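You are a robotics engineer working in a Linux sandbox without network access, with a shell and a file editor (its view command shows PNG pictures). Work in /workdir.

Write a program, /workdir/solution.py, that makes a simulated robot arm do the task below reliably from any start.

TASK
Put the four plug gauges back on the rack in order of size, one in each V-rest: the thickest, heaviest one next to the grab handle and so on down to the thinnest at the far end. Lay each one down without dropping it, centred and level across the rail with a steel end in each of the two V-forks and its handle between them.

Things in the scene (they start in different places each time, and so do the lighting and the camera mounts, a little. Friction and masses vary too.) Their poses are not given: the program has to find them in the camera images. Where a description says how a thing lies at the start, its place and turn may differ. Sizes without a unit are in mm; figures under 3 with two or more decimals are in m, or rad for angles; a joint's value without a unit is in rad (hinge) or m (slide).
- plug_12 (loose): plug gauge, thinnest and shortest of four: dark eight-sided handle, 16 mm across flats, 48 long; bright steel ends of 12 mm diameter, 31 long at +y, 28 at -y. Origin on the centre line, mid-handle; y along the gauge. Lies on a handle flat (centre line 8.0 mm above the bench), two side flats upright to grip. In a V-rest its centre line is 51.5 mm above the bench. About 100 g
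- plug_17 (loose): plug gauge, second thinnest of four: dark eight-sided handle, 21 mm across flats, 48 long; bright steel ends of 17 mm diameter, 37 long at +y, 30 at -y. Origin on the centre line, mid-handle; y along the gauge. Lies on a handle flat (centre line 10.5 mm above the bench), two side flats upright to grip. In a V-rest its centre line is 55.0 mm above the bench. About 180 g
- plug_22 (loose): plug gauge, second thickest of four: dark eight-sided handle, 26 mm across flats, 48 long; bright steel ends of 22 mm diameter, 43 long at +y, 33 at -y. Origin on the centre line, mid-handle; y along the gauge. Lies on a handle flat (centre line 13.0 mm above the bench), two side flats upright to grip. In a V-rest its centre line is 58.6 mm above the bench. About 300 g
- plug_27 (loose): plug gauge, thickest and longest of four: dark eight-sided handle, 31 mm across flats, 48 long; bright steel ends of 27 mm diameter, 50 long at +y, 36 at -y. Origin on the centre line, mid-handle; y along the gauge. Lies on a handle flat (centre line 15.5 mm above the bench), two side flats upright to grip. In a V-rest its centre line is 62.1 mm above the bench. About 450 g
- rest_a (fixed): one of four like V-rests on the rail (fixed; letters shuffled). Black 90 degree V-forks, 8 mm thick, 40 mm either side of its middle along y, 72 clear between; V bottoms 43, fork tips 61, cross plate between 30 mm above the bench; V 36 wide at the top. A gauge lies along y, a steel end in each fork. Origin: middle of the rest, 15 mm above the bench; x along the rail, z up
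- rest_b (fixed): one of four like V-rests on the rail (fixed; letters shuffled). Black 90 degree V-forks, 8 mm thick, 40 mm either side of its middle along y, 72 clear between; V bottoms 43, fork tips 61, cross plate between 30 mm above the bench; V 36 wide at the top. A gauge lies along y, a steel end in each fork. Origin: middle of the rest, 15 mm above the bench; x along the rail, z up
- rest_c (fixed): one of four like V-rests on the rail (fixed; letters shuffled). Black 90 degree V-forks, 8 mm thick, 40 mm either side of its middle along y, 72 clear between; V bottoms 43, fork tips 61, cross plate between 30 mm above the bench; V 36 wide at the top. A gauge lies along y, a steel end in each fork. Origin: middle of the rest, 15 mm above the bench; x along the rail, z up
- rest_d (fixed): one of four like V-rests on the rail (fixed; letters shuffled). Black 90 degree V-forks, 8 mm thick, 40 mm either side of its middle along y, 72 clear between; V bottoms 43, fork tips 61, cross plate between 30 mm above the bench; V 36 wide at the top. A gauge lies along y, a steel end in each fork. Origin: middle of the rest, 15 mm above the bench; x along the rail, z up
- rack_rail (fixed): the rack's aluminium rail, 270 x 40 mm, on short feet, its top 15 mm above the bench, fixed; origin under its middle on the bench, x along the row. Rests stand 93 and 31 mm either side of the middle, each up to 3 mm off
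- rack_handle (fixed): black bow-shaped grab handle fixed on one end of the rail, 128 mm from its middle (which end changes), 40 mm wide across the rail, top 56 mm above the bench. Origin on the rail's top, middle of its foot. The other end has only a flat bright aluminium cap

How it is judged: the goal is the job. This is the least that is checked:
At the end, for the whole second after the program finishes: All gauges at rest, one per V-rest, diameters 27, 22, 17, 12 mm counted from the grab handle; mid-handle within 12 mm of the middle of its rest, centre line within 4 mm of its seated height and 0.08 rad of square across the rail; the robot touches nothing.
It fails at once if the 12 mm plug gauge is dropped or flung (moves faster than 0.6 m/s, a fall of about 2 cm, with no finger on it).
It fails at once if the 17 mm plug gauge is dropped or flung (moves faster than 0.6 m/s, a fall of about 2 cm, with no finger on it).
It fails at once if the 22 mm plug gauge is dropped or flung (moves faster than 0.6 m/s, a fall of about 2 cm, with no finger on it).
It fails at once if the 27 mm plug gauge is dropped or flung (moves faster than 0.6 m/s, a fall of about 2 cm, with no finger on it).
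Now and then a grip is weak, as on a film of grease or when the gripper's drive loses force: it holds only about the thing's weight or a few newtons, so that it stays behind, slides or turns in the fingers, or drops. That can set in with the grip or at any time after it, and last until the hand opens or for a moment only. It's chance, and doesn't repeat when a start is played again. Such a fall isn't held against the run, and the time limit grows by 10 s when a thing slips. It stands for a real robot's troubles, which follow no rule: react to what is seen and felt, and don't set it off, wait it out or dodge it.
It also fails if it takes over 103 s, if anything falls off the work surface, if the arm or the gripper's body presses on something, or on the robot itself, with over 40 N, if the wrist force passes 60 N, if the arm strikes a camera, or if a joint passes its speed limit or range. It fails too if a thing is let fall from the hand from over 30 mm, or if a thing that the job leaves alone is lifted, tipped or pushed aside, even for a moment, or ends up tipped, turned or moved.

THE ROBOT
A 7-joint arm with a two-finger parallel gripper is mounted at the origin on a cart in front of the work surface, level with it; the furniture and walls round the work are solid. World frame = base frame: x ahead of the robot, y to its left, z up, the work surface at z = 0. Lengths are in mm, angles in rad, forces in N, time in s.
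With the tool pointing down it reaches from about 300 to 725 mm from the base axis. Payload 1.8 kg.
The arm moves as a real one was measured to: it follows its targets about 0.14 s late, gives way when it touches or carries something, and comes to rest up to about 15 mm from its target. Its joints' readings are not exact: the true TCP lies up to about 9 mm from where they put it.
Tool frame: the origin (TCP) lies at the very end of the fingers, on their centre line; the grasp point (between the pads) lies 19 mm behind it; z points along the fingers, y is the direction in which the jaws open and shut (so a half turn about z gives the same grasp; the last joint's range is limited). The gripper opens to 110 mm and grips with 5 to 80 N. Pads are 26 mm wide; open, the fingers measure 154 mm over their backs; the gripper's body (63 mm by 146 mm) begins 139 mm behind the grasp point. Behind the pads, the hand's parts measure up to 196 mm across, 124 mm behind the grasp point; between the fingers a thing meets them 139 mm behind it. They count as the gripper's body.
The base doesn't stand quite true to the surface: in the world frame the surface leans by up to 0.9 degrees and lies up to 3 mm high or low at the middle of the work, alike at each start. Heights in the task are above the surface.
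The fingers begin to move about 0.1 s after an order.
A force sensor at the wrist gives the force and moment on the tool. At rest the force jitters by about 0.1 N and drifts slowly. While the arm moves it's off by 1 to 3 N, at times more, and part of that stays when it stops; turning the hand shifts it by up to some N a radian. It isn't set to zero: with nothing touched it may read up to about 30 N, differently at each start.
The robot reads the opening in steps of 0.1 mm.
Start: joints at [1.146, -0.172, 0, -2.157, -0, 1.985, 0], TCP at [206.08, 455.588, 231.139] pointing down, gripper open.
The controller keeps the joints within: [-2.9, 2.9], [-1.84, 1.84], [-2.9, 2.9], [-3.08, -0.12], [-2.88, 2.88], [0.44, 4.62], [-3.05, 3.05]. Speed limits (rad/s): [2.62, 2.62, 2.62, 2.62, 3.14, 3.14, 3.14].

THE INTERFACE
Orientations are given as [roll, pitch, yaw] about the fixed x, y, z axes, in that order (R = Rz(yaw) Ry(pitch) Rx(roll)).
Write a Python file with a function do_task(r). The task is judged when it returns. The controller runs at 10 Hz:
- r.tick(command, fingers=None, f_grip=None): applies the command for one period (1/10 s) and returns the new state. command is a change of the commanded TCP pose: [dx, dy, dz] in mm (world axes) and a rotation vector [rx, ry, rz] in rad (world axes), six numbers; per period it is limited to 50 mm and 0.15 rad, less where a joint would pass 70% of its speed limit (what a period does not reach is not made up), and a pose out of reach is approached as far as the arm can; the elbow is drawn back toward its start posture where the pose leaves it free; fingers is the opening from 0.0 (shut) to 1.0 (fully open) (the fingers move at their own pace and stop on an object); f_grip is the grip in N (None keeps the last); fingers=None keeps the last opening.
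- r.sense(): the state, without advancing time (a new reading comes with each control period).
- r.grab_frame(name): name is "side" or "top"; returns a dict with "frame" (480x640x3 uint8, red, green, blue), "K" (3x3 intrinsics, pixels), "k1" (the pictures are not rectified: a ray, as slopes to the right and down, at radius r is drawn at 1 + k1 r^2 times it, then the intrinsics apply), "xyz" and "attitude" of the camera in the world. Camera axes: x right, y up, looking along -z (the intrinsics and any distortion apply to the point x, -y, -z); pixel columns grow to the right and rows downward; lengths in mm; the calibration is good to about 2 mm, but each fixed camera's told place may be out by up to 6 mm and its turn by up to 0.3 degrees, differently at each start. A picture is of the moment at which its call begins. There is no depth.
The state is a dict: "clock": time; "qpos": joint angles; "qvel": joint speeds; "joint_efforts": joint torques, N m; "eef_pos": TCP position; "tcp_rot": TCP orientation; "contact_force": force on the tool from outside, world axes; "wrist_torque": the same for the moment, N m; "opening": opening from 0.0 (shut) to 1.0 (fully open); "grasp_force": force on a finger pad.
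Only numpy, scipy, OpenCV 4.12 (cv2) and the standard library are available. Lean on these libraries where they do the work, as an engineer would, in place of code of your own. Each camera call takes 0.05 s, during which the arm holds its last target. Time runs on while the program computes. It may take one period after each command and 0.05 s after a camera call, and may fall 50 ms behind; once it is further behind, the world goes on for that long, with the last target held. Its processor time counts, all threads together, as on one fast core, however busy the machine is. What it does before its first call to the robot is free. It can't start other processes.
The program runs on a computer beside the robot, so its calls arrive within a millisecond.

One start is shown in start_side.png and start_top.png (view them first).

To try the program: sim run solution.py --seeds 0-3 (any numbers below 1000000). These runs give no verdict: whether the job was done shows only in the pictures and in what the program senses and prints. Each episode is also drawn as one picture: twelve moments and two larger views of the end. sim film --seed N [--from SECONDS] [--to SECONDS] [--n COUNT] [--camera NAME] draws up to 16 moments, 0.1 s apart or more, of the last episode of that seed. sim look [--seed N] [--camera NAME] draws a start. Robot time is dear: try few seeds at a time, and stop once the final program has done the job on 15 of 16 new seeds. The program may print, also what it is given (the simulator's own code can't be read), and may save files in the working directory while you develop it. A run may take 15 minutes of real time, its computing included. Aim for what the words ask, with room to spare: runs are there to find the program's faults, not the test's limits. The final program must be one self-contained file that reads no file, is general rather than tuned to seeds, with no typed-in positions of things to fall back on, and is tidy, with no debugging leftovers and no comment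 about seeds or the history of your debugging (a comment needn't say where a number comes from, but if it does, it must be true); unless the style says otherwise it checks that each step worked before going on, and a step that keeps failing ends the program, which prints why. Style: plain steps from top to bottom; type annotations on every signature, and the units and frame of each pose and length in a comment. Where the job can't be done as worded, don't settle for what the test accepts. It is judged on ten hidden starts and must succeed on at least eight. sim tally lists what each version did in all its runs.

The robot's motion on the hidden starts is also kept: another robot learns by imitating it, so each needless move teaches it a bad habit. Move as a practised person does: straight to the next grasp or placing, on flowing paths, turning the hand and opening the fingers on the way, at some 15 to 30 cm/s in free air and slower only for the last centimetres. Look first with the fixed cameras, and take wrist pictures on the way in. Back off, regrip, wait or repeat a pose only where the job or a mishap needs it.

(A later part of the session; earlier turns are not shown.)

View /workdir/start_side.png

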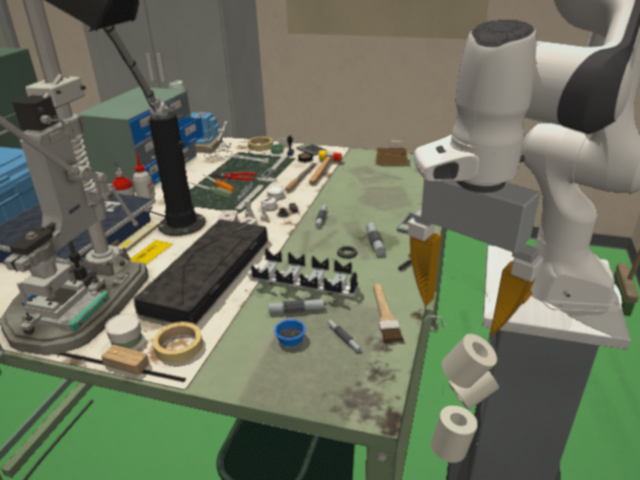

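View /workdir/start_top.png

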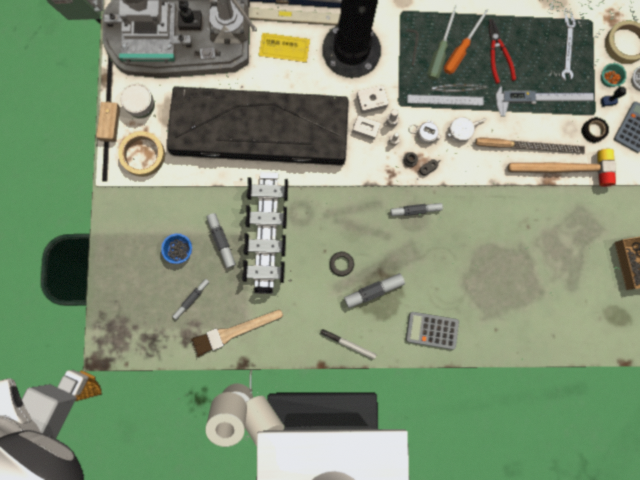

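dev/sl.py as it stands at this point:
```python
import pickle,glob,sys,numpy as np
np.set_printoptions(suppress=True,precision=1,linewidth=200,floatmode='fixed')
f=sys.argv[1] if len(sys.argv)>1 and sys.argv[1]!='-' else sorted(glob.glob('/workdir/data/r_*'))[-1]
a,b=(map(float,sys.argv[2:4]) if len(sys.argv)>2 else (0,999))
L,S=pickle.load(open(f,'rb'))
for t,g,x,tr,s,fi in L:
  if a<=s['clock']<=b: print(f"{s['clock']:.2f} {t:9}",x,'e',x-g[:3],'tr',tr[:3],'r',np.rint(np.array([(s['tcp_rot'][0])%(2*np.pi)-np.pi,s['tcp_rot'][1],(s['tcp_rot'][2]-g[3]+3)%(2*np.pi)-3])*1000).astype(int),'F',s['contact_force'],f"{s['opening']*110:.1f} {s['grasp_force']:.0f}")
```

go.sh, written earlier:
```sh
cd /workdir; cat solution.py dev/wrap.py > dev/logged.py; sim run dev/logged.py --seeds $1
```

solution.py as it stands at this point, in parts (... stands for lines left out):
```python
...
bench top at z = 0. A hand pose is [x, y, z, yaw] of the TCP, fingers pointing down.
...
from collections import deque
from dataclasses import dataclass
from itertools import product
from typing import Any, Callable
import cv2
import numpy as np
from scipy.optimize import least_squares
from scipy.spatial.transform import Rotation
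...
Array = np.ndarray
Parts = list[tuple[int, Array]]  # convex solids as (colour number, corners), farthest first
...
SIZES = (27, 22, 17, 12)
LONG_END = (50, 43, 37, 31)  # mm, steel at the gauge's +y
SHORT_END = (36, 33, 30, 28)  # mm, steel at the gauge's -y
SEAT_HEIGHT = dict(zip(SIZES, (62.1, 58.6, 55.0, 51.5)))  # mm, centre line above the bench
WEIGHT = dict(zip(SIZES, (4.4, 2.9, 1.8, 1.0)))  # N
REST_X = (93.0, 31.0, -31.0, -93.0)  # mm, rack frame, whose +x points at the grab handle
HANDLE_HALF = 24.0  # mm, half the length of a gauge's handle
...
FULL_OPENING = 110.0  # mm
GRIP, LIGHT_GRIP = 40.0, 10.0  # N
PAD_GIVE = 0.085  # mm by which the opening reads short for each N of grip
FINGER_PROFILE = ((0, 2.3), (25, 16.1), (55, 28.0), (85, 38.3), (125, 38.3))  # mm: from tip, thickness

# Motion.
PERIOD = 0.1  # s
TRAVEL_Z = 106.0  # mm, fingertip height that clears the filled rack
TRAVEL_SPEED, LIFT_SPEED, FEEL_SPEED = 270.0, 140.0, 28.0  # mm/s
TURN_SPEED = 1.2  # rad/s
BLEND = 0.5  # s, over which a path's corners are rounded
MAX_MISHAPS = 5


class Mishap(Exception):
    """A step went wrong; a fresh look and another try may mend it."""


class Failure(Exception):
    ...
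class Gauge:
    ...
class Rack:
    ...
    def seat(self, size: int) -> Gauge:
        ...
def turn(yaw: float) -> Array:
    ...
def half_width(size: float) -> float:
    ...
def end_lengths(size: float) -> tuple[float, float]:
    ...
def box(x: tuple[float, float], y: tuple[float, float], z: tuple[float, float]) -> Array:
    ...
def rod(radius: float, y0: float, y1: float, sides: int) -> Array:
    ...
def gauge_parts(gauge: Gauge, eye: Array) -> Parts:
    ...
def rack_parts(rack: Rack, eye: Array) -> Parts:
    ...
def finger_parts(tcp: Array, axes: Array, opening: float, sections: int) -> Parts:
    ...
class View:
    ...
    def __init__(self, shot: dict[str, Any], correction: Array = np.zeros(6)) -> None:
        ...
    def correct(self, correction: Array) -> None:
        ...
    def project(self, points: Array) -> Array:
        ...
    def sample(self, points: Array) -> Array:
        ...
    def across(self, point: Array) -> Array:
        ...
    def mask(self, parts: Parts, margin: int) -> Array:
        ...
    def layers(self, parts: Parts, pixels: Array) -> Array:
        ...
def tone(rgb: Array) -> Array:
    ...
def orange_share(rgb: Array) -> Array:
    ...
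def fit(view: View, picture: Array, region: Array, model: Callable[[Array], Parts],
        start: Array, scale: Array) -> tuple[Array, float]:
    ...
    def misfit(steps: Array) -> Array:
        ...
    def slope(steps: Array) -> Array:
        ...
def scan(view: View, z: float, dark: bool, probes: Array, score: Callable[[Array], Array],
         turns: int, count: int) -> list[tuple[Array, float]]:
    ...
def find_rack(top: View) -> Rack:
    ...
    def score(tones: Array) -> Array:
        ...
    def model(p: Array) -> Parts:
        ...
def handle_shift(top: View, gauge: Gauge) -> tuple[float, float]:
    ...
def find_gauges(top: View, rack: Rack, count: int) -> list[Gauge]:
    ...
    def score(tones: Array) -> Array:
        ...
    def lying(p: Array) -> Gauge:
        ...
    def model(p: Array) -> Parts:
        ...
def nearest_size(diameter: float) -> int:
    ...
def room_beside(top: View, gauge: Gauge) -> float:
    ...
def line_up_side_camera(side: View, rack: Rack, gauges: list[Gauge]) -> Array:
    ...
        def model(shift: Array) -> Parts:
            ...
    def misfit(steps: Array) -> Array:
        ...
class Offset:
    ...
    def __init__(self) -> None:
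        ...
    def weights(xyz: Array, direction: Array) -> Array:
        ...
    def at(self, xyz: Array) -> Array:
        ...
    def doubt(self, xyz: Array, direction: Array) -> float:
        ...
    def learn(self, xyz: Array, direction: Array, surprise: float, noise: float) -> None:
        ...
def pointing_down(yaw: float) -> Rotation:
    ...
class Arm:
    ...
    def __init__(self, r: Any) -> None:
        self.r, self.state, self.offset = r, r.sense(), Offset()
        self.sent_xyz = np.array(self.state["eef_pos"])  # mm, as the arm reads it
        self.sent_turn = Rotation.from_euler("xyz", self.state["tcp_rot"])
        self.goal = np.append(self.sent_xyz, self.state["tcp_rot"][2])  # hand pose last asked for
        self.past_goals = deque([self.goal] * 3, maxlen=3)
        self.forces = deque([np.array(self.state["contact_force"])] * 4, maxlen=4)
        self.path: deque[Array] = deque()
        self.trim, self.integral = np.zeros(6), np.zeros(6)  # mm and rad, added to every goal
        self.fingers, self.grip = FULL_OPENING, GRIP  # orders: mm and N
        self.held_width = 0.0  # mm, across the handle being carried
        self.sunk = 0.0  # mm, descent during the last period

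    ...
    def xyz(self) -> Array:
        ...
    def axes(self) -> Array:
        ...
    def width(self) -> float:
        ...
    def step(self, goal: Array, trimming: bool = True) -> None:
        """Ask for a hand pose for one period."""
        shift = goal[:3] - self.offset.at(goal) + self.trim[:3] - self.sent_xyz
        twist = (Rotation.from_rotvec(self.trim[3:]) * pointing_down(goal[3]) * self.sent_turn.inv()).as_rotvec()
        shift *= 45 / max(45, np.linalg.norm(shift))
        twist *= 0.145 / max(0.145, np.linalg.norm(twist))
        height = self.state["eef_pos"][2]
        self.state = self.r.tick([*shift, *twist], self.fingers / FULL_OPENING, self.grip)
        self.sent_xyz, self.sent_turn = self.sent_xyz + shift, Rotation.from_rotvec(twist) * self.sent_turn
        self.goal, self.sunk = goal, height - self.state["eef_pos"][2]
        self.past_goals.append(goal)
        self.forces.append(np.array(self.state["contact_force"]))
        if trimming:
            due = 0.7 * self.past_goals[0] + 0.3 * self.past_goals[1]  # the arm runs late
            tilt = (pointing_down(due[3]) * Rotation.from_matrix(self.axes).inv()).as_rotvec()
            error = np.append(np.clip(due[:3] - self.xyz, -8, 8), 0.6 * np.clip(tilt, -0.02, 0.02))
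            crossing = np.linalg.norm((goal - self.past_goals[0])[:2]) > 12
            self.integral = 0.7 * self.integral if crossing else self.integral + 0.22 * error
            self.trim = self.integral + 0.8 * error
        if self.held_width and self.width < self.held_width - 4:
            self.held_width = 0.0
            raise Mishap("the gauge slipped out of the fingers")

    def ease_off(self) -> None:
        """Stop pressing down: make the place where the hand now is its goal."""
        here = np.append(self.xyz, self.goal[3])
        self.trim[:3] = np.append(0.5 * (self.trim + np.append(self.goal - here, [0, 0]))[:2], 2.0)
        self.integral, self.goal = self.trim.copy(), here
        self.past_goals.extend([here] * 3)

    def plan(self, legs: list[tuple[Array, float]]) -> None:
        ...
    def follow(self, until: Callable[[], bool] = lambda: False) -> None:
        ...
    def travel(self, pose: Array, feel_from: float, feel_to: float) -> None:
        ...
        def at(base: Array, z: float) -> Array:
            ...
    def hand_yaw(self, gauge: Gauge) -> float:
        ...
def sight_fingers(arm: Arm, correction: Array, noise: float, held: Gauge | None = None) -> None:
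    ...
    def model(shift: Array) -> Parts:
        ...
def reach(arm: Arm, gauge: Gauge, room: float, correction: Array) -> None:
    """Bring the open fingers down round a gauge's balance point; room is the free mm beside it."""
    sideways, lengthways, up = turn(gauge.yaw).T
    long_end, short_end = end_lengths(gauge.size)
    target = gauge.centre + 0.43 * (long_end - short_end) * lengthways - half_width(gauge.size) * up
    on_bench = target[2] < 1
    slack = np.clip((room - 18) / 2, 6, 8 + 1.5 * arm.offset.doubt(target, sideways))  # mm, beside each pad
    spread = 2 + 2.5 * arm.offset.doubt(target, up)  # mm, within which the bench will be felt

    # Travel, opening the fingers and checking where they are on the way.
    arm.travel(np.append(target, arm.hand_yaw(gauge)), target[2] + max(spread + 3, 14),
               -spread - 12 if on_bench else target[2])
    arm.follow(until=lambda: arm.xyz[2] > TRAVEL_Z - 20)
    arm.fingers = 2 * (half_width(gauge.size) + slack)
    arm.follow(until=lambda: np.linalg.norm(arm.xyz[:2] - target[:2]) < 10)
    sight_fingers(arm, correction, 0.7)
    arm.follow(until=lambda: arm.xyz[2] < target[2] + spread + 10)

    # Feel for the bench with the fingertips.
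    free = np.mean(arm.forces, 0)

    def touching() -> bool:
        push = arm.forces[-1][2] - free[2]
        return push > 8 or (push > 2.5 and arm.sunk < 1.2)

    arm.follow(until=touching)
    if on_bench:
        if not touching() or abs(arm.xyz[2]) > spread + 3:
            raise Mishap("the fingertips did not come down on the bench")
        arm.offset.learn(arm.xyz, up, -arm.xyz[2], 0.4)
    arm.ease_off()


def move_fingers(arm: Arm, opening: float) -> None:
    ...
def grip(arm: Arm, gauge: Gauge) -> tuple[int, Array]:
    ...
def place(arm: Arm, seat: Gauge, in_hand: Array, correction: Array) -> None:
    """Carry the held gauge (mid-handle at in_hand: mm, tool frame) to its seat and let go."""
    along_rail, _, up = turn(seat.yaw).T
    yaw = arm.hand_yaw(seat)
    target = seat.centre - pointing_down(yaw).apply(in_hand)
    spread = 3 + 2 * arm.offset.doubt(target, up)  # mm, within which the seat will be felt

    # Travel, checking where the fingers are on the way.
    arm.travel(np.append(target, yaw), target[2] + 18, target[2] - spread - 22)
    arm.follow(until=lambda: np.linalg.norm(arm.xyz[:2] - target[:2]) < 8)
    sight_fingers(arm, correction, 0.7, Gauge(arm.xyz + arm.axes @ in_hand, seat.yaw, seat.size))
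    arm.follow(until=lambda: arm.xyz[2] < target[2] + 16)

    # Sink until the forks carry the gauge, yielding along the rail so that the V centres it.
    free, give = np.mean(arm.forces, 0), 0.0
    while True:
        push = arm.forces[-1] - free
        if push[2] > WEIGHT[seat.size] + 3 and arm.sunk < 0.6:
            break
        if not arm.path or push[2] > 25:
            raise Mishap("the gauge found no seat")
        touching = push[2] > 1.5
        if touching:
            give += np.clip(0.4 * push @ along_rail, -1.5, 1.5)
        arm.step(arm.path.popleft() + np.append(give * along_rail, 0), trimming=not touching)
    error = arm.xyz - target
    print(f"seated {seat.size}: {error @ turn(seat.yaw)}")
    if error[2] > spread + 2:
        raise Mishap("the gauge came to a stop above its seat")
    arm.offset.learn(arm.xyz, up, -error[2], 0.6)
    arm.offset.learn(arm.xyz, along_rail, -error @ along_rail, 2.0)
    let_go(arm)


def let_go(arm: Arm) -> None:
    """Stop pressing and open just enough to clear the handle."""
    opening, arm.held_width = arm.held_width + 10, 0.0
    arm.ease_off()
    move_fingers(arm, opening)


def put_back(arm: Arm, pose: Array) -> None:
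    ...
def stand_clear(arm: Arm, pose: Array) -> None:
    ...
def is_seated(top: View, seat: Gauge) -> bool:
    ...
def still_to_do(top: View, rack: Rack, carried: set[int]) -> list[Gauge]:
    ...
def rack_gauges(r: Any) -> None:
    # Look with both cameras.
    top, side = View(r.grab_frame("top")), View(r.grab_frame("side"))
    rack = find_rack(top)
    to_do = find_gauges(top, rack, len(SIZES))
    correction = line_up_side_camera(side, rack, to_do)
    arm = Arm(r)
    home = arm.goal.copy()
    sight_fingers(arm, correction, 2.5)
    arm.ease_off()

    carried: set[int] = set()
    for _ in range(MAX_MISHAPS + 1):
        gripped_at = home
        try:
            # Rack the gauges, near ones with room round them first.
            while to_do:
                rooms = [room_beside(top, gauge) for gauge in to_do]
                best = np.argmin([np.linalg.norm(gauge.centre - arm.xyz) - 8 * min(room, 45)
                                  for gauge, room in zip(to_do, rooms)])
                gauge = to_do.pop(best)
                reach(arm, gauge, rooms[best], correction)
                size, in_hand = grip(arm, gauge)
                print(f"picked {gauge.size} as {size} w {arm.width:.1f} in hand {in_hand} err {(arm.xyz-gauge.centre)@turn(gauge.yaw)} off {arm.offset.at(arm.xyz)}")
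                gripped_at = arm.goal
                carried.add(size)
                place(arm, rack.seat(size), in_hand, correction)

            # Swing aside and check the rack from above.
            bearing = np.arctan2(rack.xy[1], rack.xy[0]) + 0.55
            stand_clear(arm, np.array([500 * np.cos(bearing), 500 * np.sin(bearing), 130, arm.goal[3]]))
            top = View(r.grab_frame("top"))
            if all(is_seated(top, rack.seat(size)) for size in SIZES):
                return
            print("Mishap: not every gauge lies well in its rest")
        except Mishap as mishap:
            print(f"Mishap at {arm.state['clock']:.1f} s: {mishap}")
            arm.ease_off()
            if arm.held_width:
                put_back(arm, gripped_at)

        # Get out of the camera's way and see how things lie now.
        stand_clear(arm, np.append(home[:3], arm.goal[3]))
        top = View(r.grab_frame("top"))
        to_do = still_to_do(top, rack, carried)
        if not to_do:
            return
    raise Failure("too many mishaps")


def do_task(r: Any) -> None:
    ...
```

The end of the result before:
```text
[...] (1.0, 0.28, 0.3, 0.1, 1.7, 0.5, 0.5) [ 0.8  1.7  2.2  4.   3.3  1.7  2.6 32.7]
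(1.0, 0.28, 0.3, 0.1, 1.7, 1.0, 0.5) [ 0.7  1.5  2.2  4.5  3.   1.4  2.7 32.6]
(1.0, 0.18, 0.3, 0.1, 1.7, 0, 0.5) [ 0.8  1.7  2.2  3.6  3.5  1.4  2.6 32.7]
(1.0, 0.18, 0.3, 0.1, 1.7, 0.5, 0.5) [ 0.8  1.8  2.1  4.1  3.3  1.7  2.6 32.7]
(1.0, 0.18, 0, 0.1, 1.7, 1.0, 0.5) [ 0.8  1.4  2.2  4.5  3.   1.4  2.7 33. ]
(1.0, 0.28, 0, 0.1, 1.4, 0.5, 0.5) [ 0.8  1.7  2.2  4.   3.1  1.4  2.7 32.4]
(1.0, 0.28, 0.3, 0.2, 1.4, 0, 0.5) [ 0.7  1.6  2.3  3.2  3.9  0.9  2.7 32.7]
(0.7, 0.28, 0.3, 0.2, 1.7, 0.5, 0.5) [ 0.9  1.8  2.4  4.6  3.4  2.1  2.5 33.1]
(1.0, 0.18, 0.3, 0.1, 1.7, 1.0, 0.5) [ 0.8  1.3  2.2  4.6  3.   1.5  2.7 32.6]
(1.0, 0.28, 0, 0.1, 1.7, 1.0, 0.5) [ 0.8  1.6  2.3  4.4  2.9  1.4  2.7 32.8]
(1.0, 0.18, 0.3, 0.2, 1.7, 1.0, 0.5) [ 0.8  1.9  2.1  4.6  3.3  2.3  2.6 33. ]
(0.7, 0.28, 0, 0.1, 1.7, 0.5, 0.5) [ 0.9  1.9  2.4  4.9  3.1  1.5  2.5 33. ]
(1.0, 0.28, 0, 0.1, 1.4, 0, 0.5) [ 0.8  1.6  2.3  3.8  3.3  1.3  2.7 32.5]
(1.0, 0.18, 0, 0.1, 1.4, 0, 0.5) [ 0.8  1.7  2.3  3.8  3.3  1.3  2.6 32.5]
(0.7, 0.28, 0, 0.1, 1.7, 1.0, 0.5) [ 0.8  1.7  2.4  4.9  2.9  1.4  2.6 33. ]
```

```bash
cd /workdir; python3 - <<'E'
s=open('solution.py').read()
def rep(a,b):
    global s
    assert s.count(a)==1,a
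    s=s.replace(a,b)
rep("""        self.past_goals = deque([self.goal] * 3, maxlen=3)
""","""        self.past_goals = deque([np.append(self.state["clock"], self.goal)], maxlen=4)  # time, hand pose
""")
rep("""        self.trim, self.integral = np.zeros(6), np.zeros(6)  # mm and rad, added to every goal
""","""        self.trim = np.zeros(6)  # shift (mm) and rotation vector (rad) added to every goal
        self.error, self.integral = np.zeros(6), np.zeros(6)  # likewise
""")
rep("        self.past_goals.append(goal)\n","        self.past_goals.append(np.append(self.state[\"clock\"], goal))\n")
a=s.index("        if trimming:\n"); b=s.index("        if self.held_width and")
s=s[:a]+"        if trimming:\n            self.update_trim()\n"+s[b:]
a=s.index("    def ease_off"); b=s.index("    def plan(")
s=s[:a]+'''    def update_trim(self) -> None:
        """PID on the gap between the hand and where, running late, it is due to be."""
        times, *columns = np.transpose(self.past_goals)
        due = np.array([np.interp(times[-1] - LAG, times, column) for column in columns])
        tilt = (pointing_down(due[3]) * Rotation.from_matrix(self.axes).inv()).as_rotvec()
        error = np.append(np.clip(due[:3] - self.xyz, -8, 8), np.clip(tilt, -0.02, 0.02))
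        crossing = np.linalg.norm((self.goal - due)[:2]) > 9  # friction met on the way is no guide to the descent
        self.integral = 0.7 * self.integral if crossing else self.integral + GAIN_I * error
        self.trim = self.integral + GAIN_P * error + GAIN_D * (error - self.error)
        self.error = error

    def ease_off(self) -> None:
        """Stop pressing: make the place where the hand now is its goal."""
        here = np.append(self.xyz, self.goal[3])
        self.trim[:2] = 0.5 * (self.trim[:2] + self.goal[:2] - here[:2])
        self.trim[2] = 2.0
        self.goal, self.integral, self.error = here, self.trim.copy(), np.zeros(6)
        self.past_goals = deque([np.append(self.state["clock"], here)], maxlen=4)

'''+s[b:]
rep("MAX_MISHAPS = 5","""LAG = 0.155  # s, by which the arm follows its targets
GAIN_P = np.array([0.7, 0.7, 0.2, 0.5, 0.5, 0.5])  # of the trim: x, y, z, then turns about them
GAIN_I = np.array([0.22, 0.22, 0.1, 0.12, 0.12, 0.12])
GAIN_D = np.array([0.5, 0.5, 0.2, 0.0, 0.0, 0.0])
MAX_MISHAPS = 5""")
rep("""> 22:
""","""> 22:
                self.ease_off()
""")
rep("""    if on_bench:
        if not touching() or abs(arm.xyz[2]) > spread + 3:
            raise Mishap("the fingertips did not come down on the bench")
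        arm.offset.learn(arm.xyz, up, -arm.xyz[2], 0.4)
    arm.ease_off()
""","""    found = touching() and abs(arm.xyz[2]) < spread + 3
    if on_bench and found:
        arm.offset.learn(arm.xyz, up, -arm.xyz[2], 0.4)
    arm.ease_off()
    if on_bench and not found:
        raise Mishap("the fingertips did not come down on the bench")
""")
rep("""push[2] > 25:
""","""push[2] > 25:
            arm.ease_off()
""")
rep("""spread + 2:
""","""spread + 2:
        arm.ease_off()
""")
rep("""-error[2], 0.6)
    arm.offset.learn(arm.xyz, along_rail, -error @ along_rail, 2.0)
""","""-error[2], 1.0)
""")
rep("""            arm.ease_off()
            if arm.held_width:""","""            if arm.held_width:""")
open('solution.py','w').write(s)
E
bash dev/go.sh 4-11 | grep -v -E "drawn|peaks|printed"; python3 dev/sl.py - 2 13
```

```text
seed 4: ran (32.77 s, 0.62 s of it while the program computed)
    picked 17.0 as 17 w 21.8 in hand [  4.4   0.  -10. ] err [ -3.9   4.4 -10. ] off [-6.1 -7.5 -5.5]
    seated 17: [-2.9 -2.3  0.7]
    picked 27.0 as 27 w 31.9 in hand [  4.4   0.  -14.7] err [ -1.7   4.4 -14.7] off [-10.6  -1.5  -6.4]
    seated 27: [-3.3 -0.6  0. ]
    picked 12.0 as 12 w 16.6 in hand [ 3.1  0.  -7.3] err [-3.9  3.1 -7.3] off [-5.6 -7.3 -6.4]
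    seated 12: [-0.5 -0.8  0.7]
    picked 22.0 as 22 w 26.9 in hand [  5.1   0.  -12.2] err [ -2.8   5.1 -12.2] off [-10.7  -4.8  -7.7]
    seated 22: [-4.1 -0.7 -0.6]
    All four gauges are in their rests.
    surprises 1.9 -0.2 7.0 -0.8 z-2.7 0.9 -3.6 z-0.7 1.9 -0.5 z1.3 0.5 0.4 z-0.0 -0.9 -1.5 z-0.7 -0.2 2.3 z-0.7 -0.4 1.0 z-0.9 0.6 -0.8 z0.6
    FINAL [(0.0, 0.64), (4.0, 0.63), (0.0, 0.63), (0.0, 0.29)]
    /workdir/data/r_1799216111.27.pkl
seed 5: ran (32.59 s, 0.54 s of it while the program computed)
    picked 27.0 as 27 w 32.0 in hand [ -5.8   0.  -15.2] err [  4.3   5.8 -15.2] off [-0.3 -8.7 -5.9]
    seated 27: [-1.9  0.7  0.7]
    picked 17.0 as 17 w 21.8 in hand [ -4.9   0.  -10.1] err [ -1.1   4.9 -10.1] off [-3.8 -7.  -7.1]
    seated 17: [-1.9 -1.   0.2]
    picked 22.0 as 22 w 26.9 in hand [  3.5   0.  -12.4] err [ -1.9   3.5 -12.4] off [-5.7 -6.3 -6.8]
    seated 22: [-2.4 -0.8 -0.3]
    picked 12.0 as 12 w 16.6 in hand [-2.  0. -7.] err [ 3.6  2.  -7. ] off [-6.2 -6.  -8.2]
    seated 12: [-2.3 -0.6 -0.4]
    All four gauges are in their rests.
    surprises -0.5 0.7 3.4 0.2 z-5.0 4.0 -1.0 z-0.7 0.6 -2.0 z-0.5 0.1 1.5 z-0.2 -1.1 -1.2 z-0.2 -0.2 -0.0 z0.3 -2.0 -0.8 z-1.2 -1.1 4.1 z0.4
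    FINAL [(-2.0, 0.63), (-4.0, 0.66), (-7.0, 0.64), (-1.0, 0.62)]
    /workdir/data/r_1799216110.59.pkl
seed 6: ran (40.35 s, 0.6 s of it while the program computed)
    picked 17.0 as 17 w 21.8 in hand [ -5.2   0.  -10.1] err [  2.5   5.2 -10.1] off [-1.  -8.6 -5.5]
    seated 17: [ 0.7 -1.3  3.1]
    picked 27.0 as 27 w 32.0 in hand [  4.1   0.  -14.9] err [ -0.8   4.1 -14.9] off [-2.7 -9.3 -7. ]
    seated 27: [ 1.1 -0.2  0.4]
    picked 12.0 as 12 w 16.6 in hand [-2.1  0.  -7.9] err [ 0.9  2.1 -7.9] off [-2.  -8.2 -6.2]
    Mishap at 20.1 s: the gauge slipped out of the fingers
    picked 12.0 as 12 w 15.0 in hand [-2.6  0.  -8.1] err [ 1.2  2.6 -8.1] off [-2.2 -8.  -6. ]
    seated 12: [ 2.4 -0.8 -0.7]
    picked 22.0 as 22 w 25.8 in hand [  5.8   0.  -12.1] err [ -3.4   5.8 -12.1] off [ -1.8 -10.9  -8.7]
    seated 22: [ 1.7 -0.2 -1.1]
    All four gauges are in their rests.
    surprises 0.4 1.7 3.1 -0.2 z-4.8 3.1 0.1 z-3.1 -0.5 -1.4 z-0.7 -0.7 -2.2 z-0.4 0.7 -0.1 z0.5 0.5 0.0 z0.7 0.5 0.2 z0.7 -1.3 2.7 z-2.0 0.3 -0.0 z1.1
    FINAL [(0.0, 0.56), (-2.5, 0.56), (1.5, 0.61), (5.0, 0.58)]
    /workdir/data/r_1799216149.43.pkl
seed 7: ran (31.92 s, 0.57 s of it while the program computed)
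    picked 17.0 as 17 w 21.8 in hand [  1.4   0.  -10.2] err [  1.5  -1.4 -10.2] off [ 0.3 -8.3 -6.7]
    seated 17: [ 2.6 -0.2  1. ]
    picked 22.0 as 22 w 26.9 in hand [  4.2   0.  -12.4] err [ -2.4   4.3 -12.4] off [-2.1 -5.  -6.1]
    seated 22: [2.1 1.2 0.6]
    picked 12.0 as 12 w 16.6 in hand [ 0.3  0.  -7.8] err [ 0.9  0.3 -7.8] off [-0.5 -7.1 -6.7]
    seated 12: [ 3.   0.1 -0.5]
    picked 27.0 as 27 w 31.9 in hand [ -6.7   0.  -14.7] err [  4.1   6.8 -14.7] off [-2.  -5.7 -7.7]
    seated 27: [ 2.5  0.5 -0.4]
    All four gauges are in their rests.
    surprises -1.1 0.4 3.7 -0.8 z-5.1 1.5 -1.2 z-1.0 z0.4 -0.5 -0.4 z-0.6 0.2 -0.6 z0.4 0.3 0.0 z0.5 z-1.5 -0.2 -0.6 z0.4
    FINAL [(1.5, 0.56), (-1.0, 0.55), (-1.5, 0.58), (5.5, 0.5)]
    /workdir/data/r_1799216115.09.pkl
seed 8: ran (32.49 s, 0.74 s of it while the program computed)
    picked 17.0 as 17 w 21.8 in hand [  6.7   0.  -10. ] err [ -3.4   6.6 -10. ] off [-2.3 -9.8 -5.9]
    seated 17: [-0.9  0.7  1.5]
    picked 27.0 as 27 w 31.9 in hand [  5.3   0.  -15. ] err [ -2.5   5.2 -15. ] off [ -1.  -10.1  -7.5]
    seated 27: [-0.3  0.2  0.6]
    picked 22.0 as 22 w 26.9 in hand [  6.9   0.  -12.5] err [ -2.5   7.  -12.5] off [-4.6 -9.6 -6.4]
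    seated 22: [-1.2  0.  -0.5]
    picked 12.0 as 12 w 16.6 in hand [ 1.4  0.  -7.3] err [-3.2  1.4 -7.3] off [-4.7 -9.3 -7.8]
    seated 12: [-1.6  2.  -0.9]
    All four gauges are in their rests.
    surprises -0.6 1.8 5.2 -0.7 z-4.7 0.1 -0.7 z-1.5 -1.9 -0.6 z-1.0 0.6 -0.3 z-0.6 -1.2 -1.0 z-1.4 -0.3 0.9 z0.5 -0.4 -1.7 z-0.5 -0.6 -1.5 z0.9
    FINAL [(-1.5, 0.73), (2.0, 0.7), (1.0, 0.73), (4.0, 0.75)]
    /workdir/data/r_1799216229.00.pkl
seed 9: ran (32.72 s, 0.57 s of it while the program computed)
    picked 12.0 as 12 w 16.6 in hand [ 2.8  0.  -7.5] err [-4.5  2.8 -7.5] off [ 5.1 -4.4 -5.3]
    seated 12: [ 1.3 -0.2  3.6]
    picked 22.0 as 22 w 26.9 in hand [  4.8   0.  -12.4] err [ -1.8   4.8 -12.4] off [ 3.9 -3.3 -6.6]
    seated 22: [-0.7 -0.6 -0. ]
    picked 27.0 as 27 w 31.0 in hand [  6.6   0.  -14.8] err [ -3.6   6.6 -14.8] off [ 3.5 -2.5 -7.6]
    seated 27: [-1.1 -0.1 -0.7]
    picked 17.0 as 17 w 20.4 in hand [ 2.9  0.  -9.9] err [-3.6  2.9 -9.9] off [ 6.2 -4.8 -6.1]
    seated 17: [-1.4  0.5 -0.4]
    All four gauges are in their rests.
    surprises -7.6 -1.2 1.4 -0.8 z-3.8 -1.7 -1.1 z-3.6 0.9 -1.3 z0.4 0.3 -0.2 z0.0 -0.1 -1.1 z-0.2 0.5 0.6 z0.7 -0.6 -1.6 z-0.7 0.1 0.6 z0.4
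    FINAL [(-2.0, 0.66), (1.0, 0.65), (-3.0, 0.66), (-0.5, 0.42)]
    /workdir/data/r_1799216236.02.pkl
seed 10: ran (39.65 s, 0.7 s of it while the program computed)
    picked 12.0 as 12 w 16.6 in hand [ 3.6  0.  -7.5] err [-2.3  3.6 -7.5] off [ 1.2 -3.1 -5.5]
    seated 12: [1.6 0.2 0.8]
    picked 22.0 as 22 w 26.9 in hand [  8.2   0.  -12.6] err [ -3.2   8.2 -12.6] off [-3.5 -4.9 -8.2]
    seated 22: [3.2 1.2 0.9]
    picked 17.0 as 17 w 21.8 in hand [ 3.2  0.  -9.8] err [-3.6  3.2 -9.8] off [-0.4 -5.1 -6.5]
    Mishap at 18.5 s: the gauge slipped out of the fingers
    picked 17.0 as 17 w 20.4 in hand [  2.    0.  -10.1] err [ -2.4   2.  -10.1] off [-0.1 -5.3 -6.5]
    seated 17: [ 4.8  1.  -1.2]
    picked 27.0 as 27 w 31.1 in hand [  4.8   0.  -15.4] err [ -2.    4.9 -15.4] off [-3.9 -2.  -6.1]
    seated 27: [ 1.5  0.7 -0.6]
    All four gauges are in their rests.
    surprises -1.8 -1.5 z-4.9 4.2 -1.6 z-0.8 -1.5 0.1 z-2.0 -1.0 0.3 z-0.9 -0.6 0.9 z-1.2 -0.3 0.6 z0.2 0.3 1.7 z1.2 0.4 -1.6 z1.7 0.4 -1.7 z0.6
    FINAL [(-2.0, 0.5), (-3.5, 0.49), (3.5, 0.46), (-0.5, 0.48)]
    /workdir/data/r_1799216231.61.pkl
seed 11: ran (33.72 s, 0.67 s of it while the program computed)
    picked 17.0 as 17 w 21.8 in hand [  0.1   0.  -10.1] err [ -1.8   0.1 -10.1] off [-9.5 -9.1 -5.8]
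    seated 17: [-2.7 -1.4  1.1]
    picked 27.0 as 27 w 32.0 in hand [  9.8   0.  -15.1] err [ -1.5   9.9 -15.1] off [-8.2 -9.4 -7.6]
    seated 27: [-3.5 -0.1  0.1]
    picked 22.0 as 22 w 25.7 in hand [ -1.6   0.  -12.4] err [  4.1   1.6 -12.4] off [-11.  -8.  -6.]
    seated 22: [-4.6 -1.1 -1.1]
    picked 12.0 as 12 w 14.9 in hand [ 1.5  0.  -7.5] err [-2.2  1.6 -7.5] off [-10.3  -8.6  -6.5]
    seated 12: [-2.5 -1.1 -0.7]
    All four gauges are in their rests.
    surprises 7.9 1.6 6.7 -1.5 z-3.2 0.2 -1.6 z-1.1 -2.5 0.1 z-1.4 -0.2 -0.4 z-0.1 0.7 0.7 z-1.8 0.3 0.7 z1.1 -0.3 0.5 z0.0 -1.2 -1.4 z0.7
    FINAL [(3.5, 0.7), (4.5, 0.69), (-3.0, 0.67), (5.5, 0.53)]
    /workdir/data/r_1799216258.48.pkl
8 run
2.01 reach:577 [421.0 341.4 128.2] e [-28.3   6.3  16.4] tr [ 0.5  4.6 -0.0] r [ -7  -3 103] F [-3.0  0.9 -2.4] 53.9 0
2.11 reach:577 [439.3 333.6 117.5] e [-22.0   4.3  17.6] tr [0.8 3.5 0.1] r [-6 -3 85] F [-2.7  2.4 -1.2] 53.9 0
2.21 reach:577 [453.4 327.2 105.1] e [-15.9   1.8  18.0] tr [1.0 3.4 0.4] r [-6 -2 65] F [-2.8  1.5 -3.4] 53.9 0
2.31 reach:577 [463.2 322.4  91.8] e [-9.9 -1.2 18.0] tr [1.4 3.6 0.7] r [-7 -1 45] F [-3.0  0.8 -2.5] 53.9 0
2.41 reach:577 [469.4 319.3  78.3] e [-4.2 -4.1 18.4] tr [1.5 5.0 1.0] r [-9 -1 26] F [-2.3  0.2 -1.6] 53.9 0
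2.56 reach:579 [467.1 314.2  56.9] e [-6.5 -9.2 10.6] tr [8.7 9.9 1.6] r [-12   1  15] F [-3.5  2.0 -2.7] 53.9 0
2.66 reach:579 [468.7 317.7  48.5] e [-4.9 -5.7 13.9] tr [5.5 7.0 1.3] r [-10   1  12] F [-3.5  1.9 -2.1] 53.9 0
2.76 reach:579 [472.3 322.7  40.8] e [-1.3 -0.7 15.9] tr [2.2 2.4 0.5] r [-7 -1 11] F [-2.9  2.8 -2.1] 53.9 0
2.86 reach:579 [474.6 324.4  31.3] e [ 1.0  1.0 14.0] tr [1.1 2.6 0.4] r [-7 -3 10] F [-3.7  2.0 -2.6] 53.9 0
2.96 reach:579 [475.1 323.1  21.6] e [ 1.5 -0.3 10.0] tr [1.3 5.1 1.0] r [-9  0  8] F [-3.6  1.6 -2.4] 53.9 0
3.06 reach:588 [475.4 322.0  14.0] e [ 1.8 -1.4  5.9] tr [0.8 6.1 1.3] r [-10   2   6] F [-3.3  2.1 -2.9] 53.9 0
3.16 reach:588 [475.4 322.5   9.1] e [ 1.8 -0.9  3.8] tr [0.5 5.0 1.3] r [-9  2  6] F [-3.8  2.3 -2.8] 53.9 0
3.26 reach:588 [475.2 324.0   6.4] e [1.6 0.6 3.9] tr [0.4 3.4 1.0] r [-7  1  7] F [-3.3  2.4 -3.3] 53.9 0
3.36 reach:588 [475.2 325.1   4.8] e [1.6 1.7 5.2] tr [-0.0  2.5  0.6] r [-5  1  8] F [-3.9  3.0 -2.9] 53.9 0
3.46 reach:588 [475.4 325.1   3.4] e [1.8 1.7 6.5] tr [-0.7  2.7  0.1] r [-3  0  7] F [-5.0  2.3  2.9] 53.9 3
3.56 reach:588 [475.3 325.1   3.2] e [1.8 1.7 9.1] tr [-0.9  2.3 -1.2] r [-2  0  6] F [-5.7  1.8  4.9] 53.9 4
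3.66 move_fingers:602 [476.7 321.4   0.1] e [0.0 0.1 0.1] tr [-2.0  2.2  2.0] r [0 1 5] F [-5.8  1.5  4.4] 53.9 3
3.76 move_fingers:602 [476.9 322.1   0.5] e [0.2 0.7 0.4] tr [-2.0  2.2  2.0] r [1 0 3] F [-3.9  2.5 -0.8] 28.1 1
3.86 move_fingers:602 [476.8 322.3   0.4] e [0.1 1.0 0.4] tr [-2.0  2.2  2.0] r [2 0 1] F [-4.0  2.0  0.6] 18.4 41
3.96 move_fingers:602 [476.8 322.3   0.4] e [0.1 1.0 0.4] tr [-2.0  2.2  2.0] r [4 0 0] F [-3.8  1.9  0.9] 18.4 41
4.06 place:629 [476.8 322.3   0.4] e [ 0.1  1.0 -1.5] tr [-2.2  0.8  1.8] r [ 5  1 -1] F [-3.7  1.9  0.3] 18.4 41
4.16 place:629 [476.8 322.3   0.5] e [ 0.1  1.0 -5.9] tr [-2.2  1.0  2.2] r [ 6  1 -2] F [-3.6  1.8 -1.8] 18.4 41
4.26 place:629 [476.9 322.5   0.8] e [  0.2   1.2 -12.6] tr [-2.3  0.6  3.5] r [ 7  1 -3] F [-3.8  2.1 -4.2] 18.4 40
4.36 place:629 [476.6 323.3   2.3] e [ -0.1   2.0 -20.6] tr [-1.8 -0.8  5.3] r [ 8  1 -4] F [-2.7  2.4 -5.4] 18.4 40
4.46 place:629 [475.3 323.7   7.5] e [ -1.4   2.4 -27.5] tr [-0.1 -1.4  5.6] r [ 8  3 -3] F [-4.3  2.9 -5.2] 18.4 40
4.56 place:629 [474.8 323.7  18.2] e [ -1.9   2.3 -30.8] tr [ 0.2 -1.6  6.2] r [ 7  5 -2] F [-5.1  2.1 -5.8] 18.4 40
4.66 place:629 [475.8 323.6  33.2] e [ -0.9   2.2 -29.7] tr [-1.1 -2.0  7.0] r [ 8  4 -2] F [-4.6  2.5 -4.3] 18.4 40
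4.76 place:629 [477.1 323.4  50.1] e [ -0.2   2.9 -26.3] tr [-2.2 -2.2  6.4] r [ 9  2 -5] F [-4.3  3.3 -4.9] 18.4 40
4.86 place:629 [477.6 322.3  66.4] e [ -2.9   6.6 -21.0] tr [-2.0 -1.9  6.2] r [  9   0 -25] F [-3.5  3.1 -3.6] 18.4 40
4.96 place:629 [478.5 319.2  80.1] e [ -7.9  12.3 -15.7] tr [-0.4 -1.2  4.3] r [  7  -1 -60] F [-3.5  2.0 -3.6] 18.4 40
5.06 place:629 [481.6 313.1  90.3] e [-13.5  19.1 -11.5] tr [ 1.1 -1.8  3.2] r [  6  -2 -91] F [-6.3  1.9 -2.8] 18.4 40
5.16 place:629 [488.9 302.7  96.5] e [-17.7  25.6  -8.6] tr [ 0.5 -1.7  2.7] r [   6   -2 -114] F [-4.9  4.4 -3.5] 18.4 40
5.26 place:629 [500.1 286.9  99.6] e [-20.6  30.9  -6.4] tr [-0.9 -0.1  2.6] r [   6   -3 -138] F [-4.1  2.0 -2.8] 18.4 40
5.36 place:629 [513.1 266.0 101.6] e [-22.8  32.2  -4.4] tr [-0.4  2.0  1.9] r [   6   -4 -154] F [-3.5  3.7 -4.8] 18.4 40
5.46 place:629 [526.4 242.4 103.3] e [-24.6  31.0  -2.7] tr [1.3 3.4 1.0] r [   4   -5 -162] F [-3.4  2.6 -5.2] 18.4 40
5.56 place:629 [540.2 219.1 104.5] e [-25.7  29.9  -1.4] tr [2.2 3.6 0.6] r [   2   -6 -163] F [-3.2  3.4 -3.5] 18.4 40
5.66 place:629 [554.9 197.3 104.7] e [-23.7  26.9   1.0] tr [2.0 2.6 0.5] r [  -1   -6 -149] F [-3.9  2.7 -6.5] 18.4 40
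5.76 place:629 [569.3 177.2 103.1] e [-19.4  21.7   4.1] tr [1.4 2.1 0.7] r [  -3   -5 -126] F [-4.2 -0.8 -3.5] 18.4 40
5.86 place:629 [581.2 159.6  99.0] e [-14.7  14.7   7.2] tr [1.2 3.2 0.9] r [  -5   -2 -100] F [-2.6  0.4 -2.2] 18.4 40
5.96 place:629 [588.6 145.2  92.3] e [-11.8   7.1   8.8] tr [3.0 4.5 1.0] r [ -3   4 -73] F [-2.9  0.9 -4.2] 18.4 40
6.06 place:629 [593.0 136.1  84.2] e [-9.2  0.6  9.4] tr [5.3 5.3 1.4] r [  0  10 -45] F [-3.4  1.3 -3.8] 18.4 40
6.16 place:629 [596.5 133.1  75.4] e [-5.6 -2.4  8.9] tr [5.2 3.8 1.9] r [  0  11 -22] F [-2.5  0.9 -3.9] 18.4 40
6.31 place:631 [598.4 136.2  62.3] e [-3.7  0.7  2.2] tr [ 5.1 -0.8  2.4] r [ 0 10 -6] F [-3.5  2.2 -5.0] 18.4 40
6.41 place:631 [599.0 137.3  57.1] e [-3.2  1.8  1.2] tr [ 5.6 -0.3  3.2] r [ 0 10 -2] F [-3.8  2.8 -4.7] 18.4 40
6.51 place:645 [599.9 135.8  53.9] e [-2.3  0.3  0.8] tr [5.2 2.0 3.0] r [ 0 10 -2] F [-4.1  2.8 -5.0] 18.4 40
6.61 place:645 [601.0 133.7  52.1] e [-1.2 -1.8  1.8] tr [4.6 4.2 2.8] r [-1  9 -3] F [-3.8  2.2 -4.1] 18.4 40
6.71 place:645 [601.8 133.4  50.6] e [-0.4 -2.1  3.1] tr [4.4 4.0 2.7] r [-1  7 -4] F [-2.9  2.1 -4.9] 18.4 40
6.81 place:645 [602.0 135.2  48.7] e [-0.2 -0.4  4.0] tr [4.6 1.8 2.7] r [-1  6 -2] F [-2.3  1.1 -1.4] 18.4 40
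6.91 place:645 [603.8 136.1  47.6] e [1.2 0.8 5.8] tr [4.6 1.8 2.7] r [-5  2 -1] F [-2.0  1.4 -2.1] 18.4 40
7.01 place:645 [605.0 135.7  46.4] e [1.9 0.6 7.3] tr [4.6 1.8 2.7] r [-6  0 -2] F [-2.7  1.9 -2.0] 18.4 40
7.11 place:645 [605.2 135.6  46.0] e [2.0 0.6 9.8] tr [4.6 1.8 2.7] r [-6 -1 -2] F [-6.2  2.0  4.3] 18.4 40
7.21 move_fingers:602 [605.6 134.7  45.4] e [0.1 0.1 0.1] tr [1.1 1.0 2.0] r [-6 -2 -2] F [-6.3  1.4  3.8] 18.4 40
7.31 move_fingers:602 [605.6 135.0  45.3] e [-0.0  0.3  0.0] tr [1.1 1.0 2.0] r [-5 -2 -2] F [-3.9  2.2 -2.3] 29.7 0
7.41 reach:575 [605.4 135.3  45.3] e [-0.1  0.7 -1.9] tr [1.3 0.1 2.0] r [-4 -3 -2] F [-3.8  2.1 -2.9] 31.5 0
7.51 reach:575 [605.4 135.6  45.3] e [-0.2  0.9 -6.4] tr [ 1.3 -0.1  2.4] r [-4 -4 -2] F [-3.9  2.4 -2.5] 31.8 0
7.61 reach:575 [606.1 135.6  46.1] e [  0.5   0.9 -12.6] tr [ 0.4 -0.1  3.5] r [-4 -5 -2] F [-4.4  2.3 -3.4] 31.9 0
7.71 reach:575 [607.0 135.6  49.1] e [  1.4   0.9 -19.1] tr [-0.7 -0.3  4.6] r [-2 -4 -3] F [-3.7  2.3 -3.3] 31.9 0
7.81 reach:575 [607.6 136.0  56.0] e [  2.2  -0.3 -23.2] tr [-1.5 -1.1  5.3] r [  0  -4 -11] F [-2.8  2.2 -2.7] 31.9 0
7.91 reach:575 [607.7 137.8  66.9] e [  2.5  -4.1 -22.7] tr [-1.7 -2.8  5.4] r [  2  -5 -34] F [-4.3  0.7 -3.8] 31.9 0
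8.01 reach:575 [607.1 142.3  79.8] e [  2.4  -9.3 -17.7] tr [-1.1 -3.3  3.4] r [  2  -9 -63] F [-3.7  2.0 -2.6] 31.9 0
8.11 reach:575 [605.8 149.6  91.6] e [  1.9 -15.8 -11.2] tr [-0.3 -2.4  1.9] r [  2 -12 -95] F [-3.5  1.8 -2.5] 31.9 0
8.21 reach:577 [604.4 160.4  99.6] e [  1.3 -22.6  -5.9] tr [ 0.4 -1.7  1.3] r [   0  -12 -129] F [-3.6  1.0 -1.2] 31.9 0
8.31 reach:577 [601.9 175.6 104.2] e [  0.0 -28.8  -1.8] tr [ 1.9 -1.6  0.9] r [  -1  -12 -162] F [-2.2  1.1 -2.5] 48.0 0
8.41 reach:577 [598.5 194.9 107.2] e [ -2.2 -31.7   1.2] tr [ 4.0 -1.6  0.2] r [  -1  -12 -179] F [-3.9  1.1 -1.5] 51.5 0
8.51 reach:577 [596.0 216.9 108.4] e [ -3.6 -31.7   2.4] tr [ 4.5 -2.0 -0.2] r [  -2  -11 -184] F [-2.6  1.4 -4.1] 52.0 0
8.61 reach:577 [594.6 239.8 108.0] e [ -3.8 -30.9   2.0] tr [ 4.0 -2.8  0.0] r [  -3  -10 -185] F [-4.2  0.7 -2.2] 52.0 0
8.71 reach:577 [593.8 262.2 106.7] e [ -3.4 -30.7   0.7] tr [ 3.5 -2.6  0.4] r [  -3   -9 -185] F [-4.8  2.5 -2.9] 52.0 0
8.81 reach:577 [592.8 283.5 105.4] e [ -3.3 -31.4  -0.6] tr [ 3.5 -1.6  0.6] r [  -3   -8 -185] F [-4.3  1.0 -1.5] 52.0 0
8.91 reach:577 [591.5 304.5 104.7] e [ -3.6 -31.1  -0.4] tr [ 3.8 -0.7  0.5] r [  -3   -8 -178] F [-3.6  1.1 -2.1] 52.0 0
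9.01 reach:577 [590.1 325.4 104.4] e [ -4.0 -27.0   2.8] tr [ 4.0 -0.5  0.3] r [  -4   -7 -157] F [-3.5  1.2 -2.2] 52.0 0
9.11 reach:577 [589.1 344.5 102.9] e [ -4.4 -20.5   7.2] tr [ 3.9 -1.1  0.1] r [  -5   -7 -130] F [-4.1  1.4 -2.3] 52.0 0
9.21 reach:577 [588.7 359.9  98.4] e [ -4.3 -13.7  11.2] tr [ 3.4 -1.6  0.1] r [ -7  -6 -98] F [-1.5  0.9 -0.7] 52.0 0
9.31 reach:577 [588.2 369.8  90.5] e [-4.6 -8.4 14.3] tr [ 3.5 -0.2  0.5] r [ -4  -7 -66] F [-3.8  4.2 -2.0] 52.0 0
9.41 reach:577 [586.8 374.7  79.7] e [-5.9 -4.3 17.0] tr [6.1 1.8 1.0] r [  3 -10 -35] F [-3.2  3.5 -2.9] 52.0 0
9.56 reach:579 [589.0 379.2  62.2] e [-3.8  0.1 13.5] tr [ 3.6 -0.5  0.3] r [  5 -14 -15] F [-3.6  1.8 -3.4] 52.0 0
9.66 reach:579 [591.4 380.0  51.6] e [-1.4  1.0 15.4] tr [ 2.2 -1.1  1.2] r [  2 -13 -10] F [-2.0  1.9 -3.3] 52.0 0
9.76 reach:579 [593.8 380.3  40.8] e [ 1.1  1.2 14.9] tr [ 0.2 -1.3  1.3] r [ -2 -10  -9] F [-3.4  3.0 -2.8] 52.0 0
9.86 reach:579 [594.0 379.6  29.8] e [ 1.3  0.6 12.3] tr [ 1.0 -0.5  1.3] r [-1 -7 -8] F [-3.4  2.2 -1.8] 52.0 0
9.96 reach:579 [592.8 379.0  20.2] e [ 0.0 -0.0  9.0] tr [ 2.5 -0.1  1.6] r [ 1 -5 -7] F [-3.3  2.6 -2.2] 52.0 0
10.06 reach:579 [592.1 378.9  13.0] e [-0.6 -0.2  6.1] tr [ 2.8 -0.2  1.7] r [ 3 -3 -5] F [-2.9  2.1 -2.1] 52.0 0
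10.16 reach:588 [592.8 378.8   8.2] e [ 0.0 -0.2  4.1] tr [ 1.7 -0.2  1.6] r [ 3  0 -4] F [-3.2  2.9 -2.4] 52.0 0
10.26 reach:588 [593.9 378.3   5.2] e [ 1.1 -0.8  3.9] tr [0.5 0.6 1.5] r [ 3  3 -3] F [-2.7  2.6 -2.6] 52.0 0
10.36 reach:588 [594.8 377.6   3.2] e [ 2.0 -1.4  4.6] tr [-0.5  1.4  1.3] r [ 2  5 -2] F [-3.0  2.2 -2.6] 52.0 0
10.46 reach:588 [595.1 377.5   1.5] e [ 2.3 -1.6  5.8] tr [-0.9  1.6  0.9] r [ 2  8 -1] F [-4.0  2.1  1.6] 52.0 2
10.56 reach:588 [595.1 377.5   1.4] e [ 2.3 -1.5  8.4] tr [-1.3  1.9 -0.4] r [ 2 10  0] F [-4.2  1.4  2.9] 52.0 3
10.66 move_fingers:602 [595.6 376.5   0.1] e [0.0 0.0 0.0] tr [-2.1  2.2  2.0] r [ 2 10  1] F [-4.5  1.4  2.7] 52.0 3
10.76 move_fingers:602 [596.5 377.4   0.4] e [0.8 1.0 0.3] tr [-2.1  2.2  2.0] r [-2  8  1] F [ 1.3  7.1 -3.4] 28.5 40
10.86 move_fingers:602 [596.6 377.6   0.4] e [1.0 1.2 0.3] tr [-2.1  2.2  2.0] r [-3  7  1] F [-4.0  2.1  1.1] 28.5 41
10.96 place:629 [596.6 377.6   0.4] e [ 1.0  1.1 -1.6] tr [-3.5  0.6  1.9] r [-3  6  1] F [-3.3  2.5 -0.2] 28.5 41
11.06 place:629 [596.6 377.6   0.4] e [ 1.0  1.2 -6.0] tr [-3.2  0.9  2.3] r [-3  6  1] F [-2.4  3.0 -2.5] 27.6 40
11.16 place:629 [596.6 377.6   0.6] e [  1.0   1.1 -12.8] tr [-3.5  0.7  3.6] r [-4  4  0] F [-3.0  3.2 -4.9] 27.6 40
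11.26 place:629 [596.4 376.9   0.9] e [  0.7   0.5 -22.0] tr [-3.3  1.4  5.7] r [-2  3  0] F [-2.8  2.0 -8.2] 27.6 40
11.36 place:629 [595.2 375.1   3.7] e [ -0.5  -1.3 -31.3] tr [-1.9  3.5  5.6] r [3 2 0] F [-3.4  2.4 -8.5] 27.6 40
11.46 place:629 [594.5 374.3  12.2] e [ -1.1  -2.2 -36.8] tr [-1.5  4.1  6.4] r [7 2 0] F [-3.5  2.7 -9.8] 27.6 40
11.56 place:629 [595.2 375.2  26.4] e [ -0.4  -1.2 -36.6] tr [-2.6  2.8  7.2] r [ 6  2 -1] F [-3.6  2.0 -8.7] 27.6 40
11.66 place:629 [596.3 376.8  43.3] e [  1.1   1.0 -33.1] tr [-3.6  1.3  8.0] r [2 3 3] F [-2.9  2.0 -8.2] 27.6 40
11.76 place:629 [596.2 377.0  60.2] e [  3.2   4.9 -27.3] tr [-3.4  1.3  8.8] r [-1  3 26] F [-0.9  3.4 -6.5] 27.6 40
11.86 place:629 [595.2 374.8  75.0] e [  6.1   9.5 -20.8] tr [-2.7  1.2  6.0] r [-2  1 65] F [-4.1  3.6 -6.5] 27.6 40
11.96 place:629 [594.9 370.3  87.0] e [ 11.7  15.1 -14.8] tr [-5.3 -0.2  3.9] r [ -3  -1 103] F [-3.5  3.0 -5.8] 27.6 40
12.06 place:629 [593.6 362.6  93.7] e [ 18.0  20.6 -11.4] tr [-7.7 -0.9  3.5] r [ -2   1 133] F [-2.7  3.6 -5.6] 27.6 40
12.16 place:629 [587.3 350.5  95.5] e [ 21.2  24.8 -10.5] tr [-6.1  0.0  3.9] r [  6   3 163] F [-3.3  4.8 -4.8] 27.6 40
12.26 place:629 [578.7 335.6  94.6] e [ 22.7  27.3 -11.4] tr [-5.6 -0.2  2.8] r [ 11   5 182] F [-2.4  2.9 -6.9] 27.6 40
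12.36 place:629 [569.3 318.7  93.3] e [ 23.4  27.7 -12.7] tr [-5.9 -0.2  2.4] r [ 12   8 189] F [-4.7  2.9 -6.1] 27.6 40
12.46 place:629 [559.7 300.0  92.5] e [ 23.8  26.4 -13.5] tr [-6.0  1.2  2.2] r [ 12  11 192] F [-4.1  3.4 -7.1] 27.6 40
12.56 place:629 [549.4 280.5  92.2] e [ 23.6  24.3 -13.8] tr [-5.8  3.0  2.0] r [ 12  15 190] F [-4.8  1.1 -6.8] 27.6 40
12.66 place:629 [538.4 261.8  92.3] e [ 22.8  22.9 -13.7] tr [-4.7  3.6  1.9] r [ 11  18 189] F [-4.1  2.5 -8.0] 27.6 40
12.76 place:629 [527.2 244.5  92.6] e [ 21.3  22.4 -13.0] tr [-3.8  2.7  1.8] r [ 10  20 185] F [-4.2  2.4 -8.4] 27.6 40
12.86 place:629 [516.5 228.6  92.4] e [ 18.6  20.3 -10.2] tr [-3.3  1.4  1.7] r [  8  21 167] F [-3.5  2.5 -6.8] 27.6 40
12.96 place:629 [506.7 214.1  91.1] e [15.0 16.4 -6.2] tr [-2.7  0.9  1.7] r [  7  21 140] F [-3.5  1.8 -6.3] 27.6 40
```

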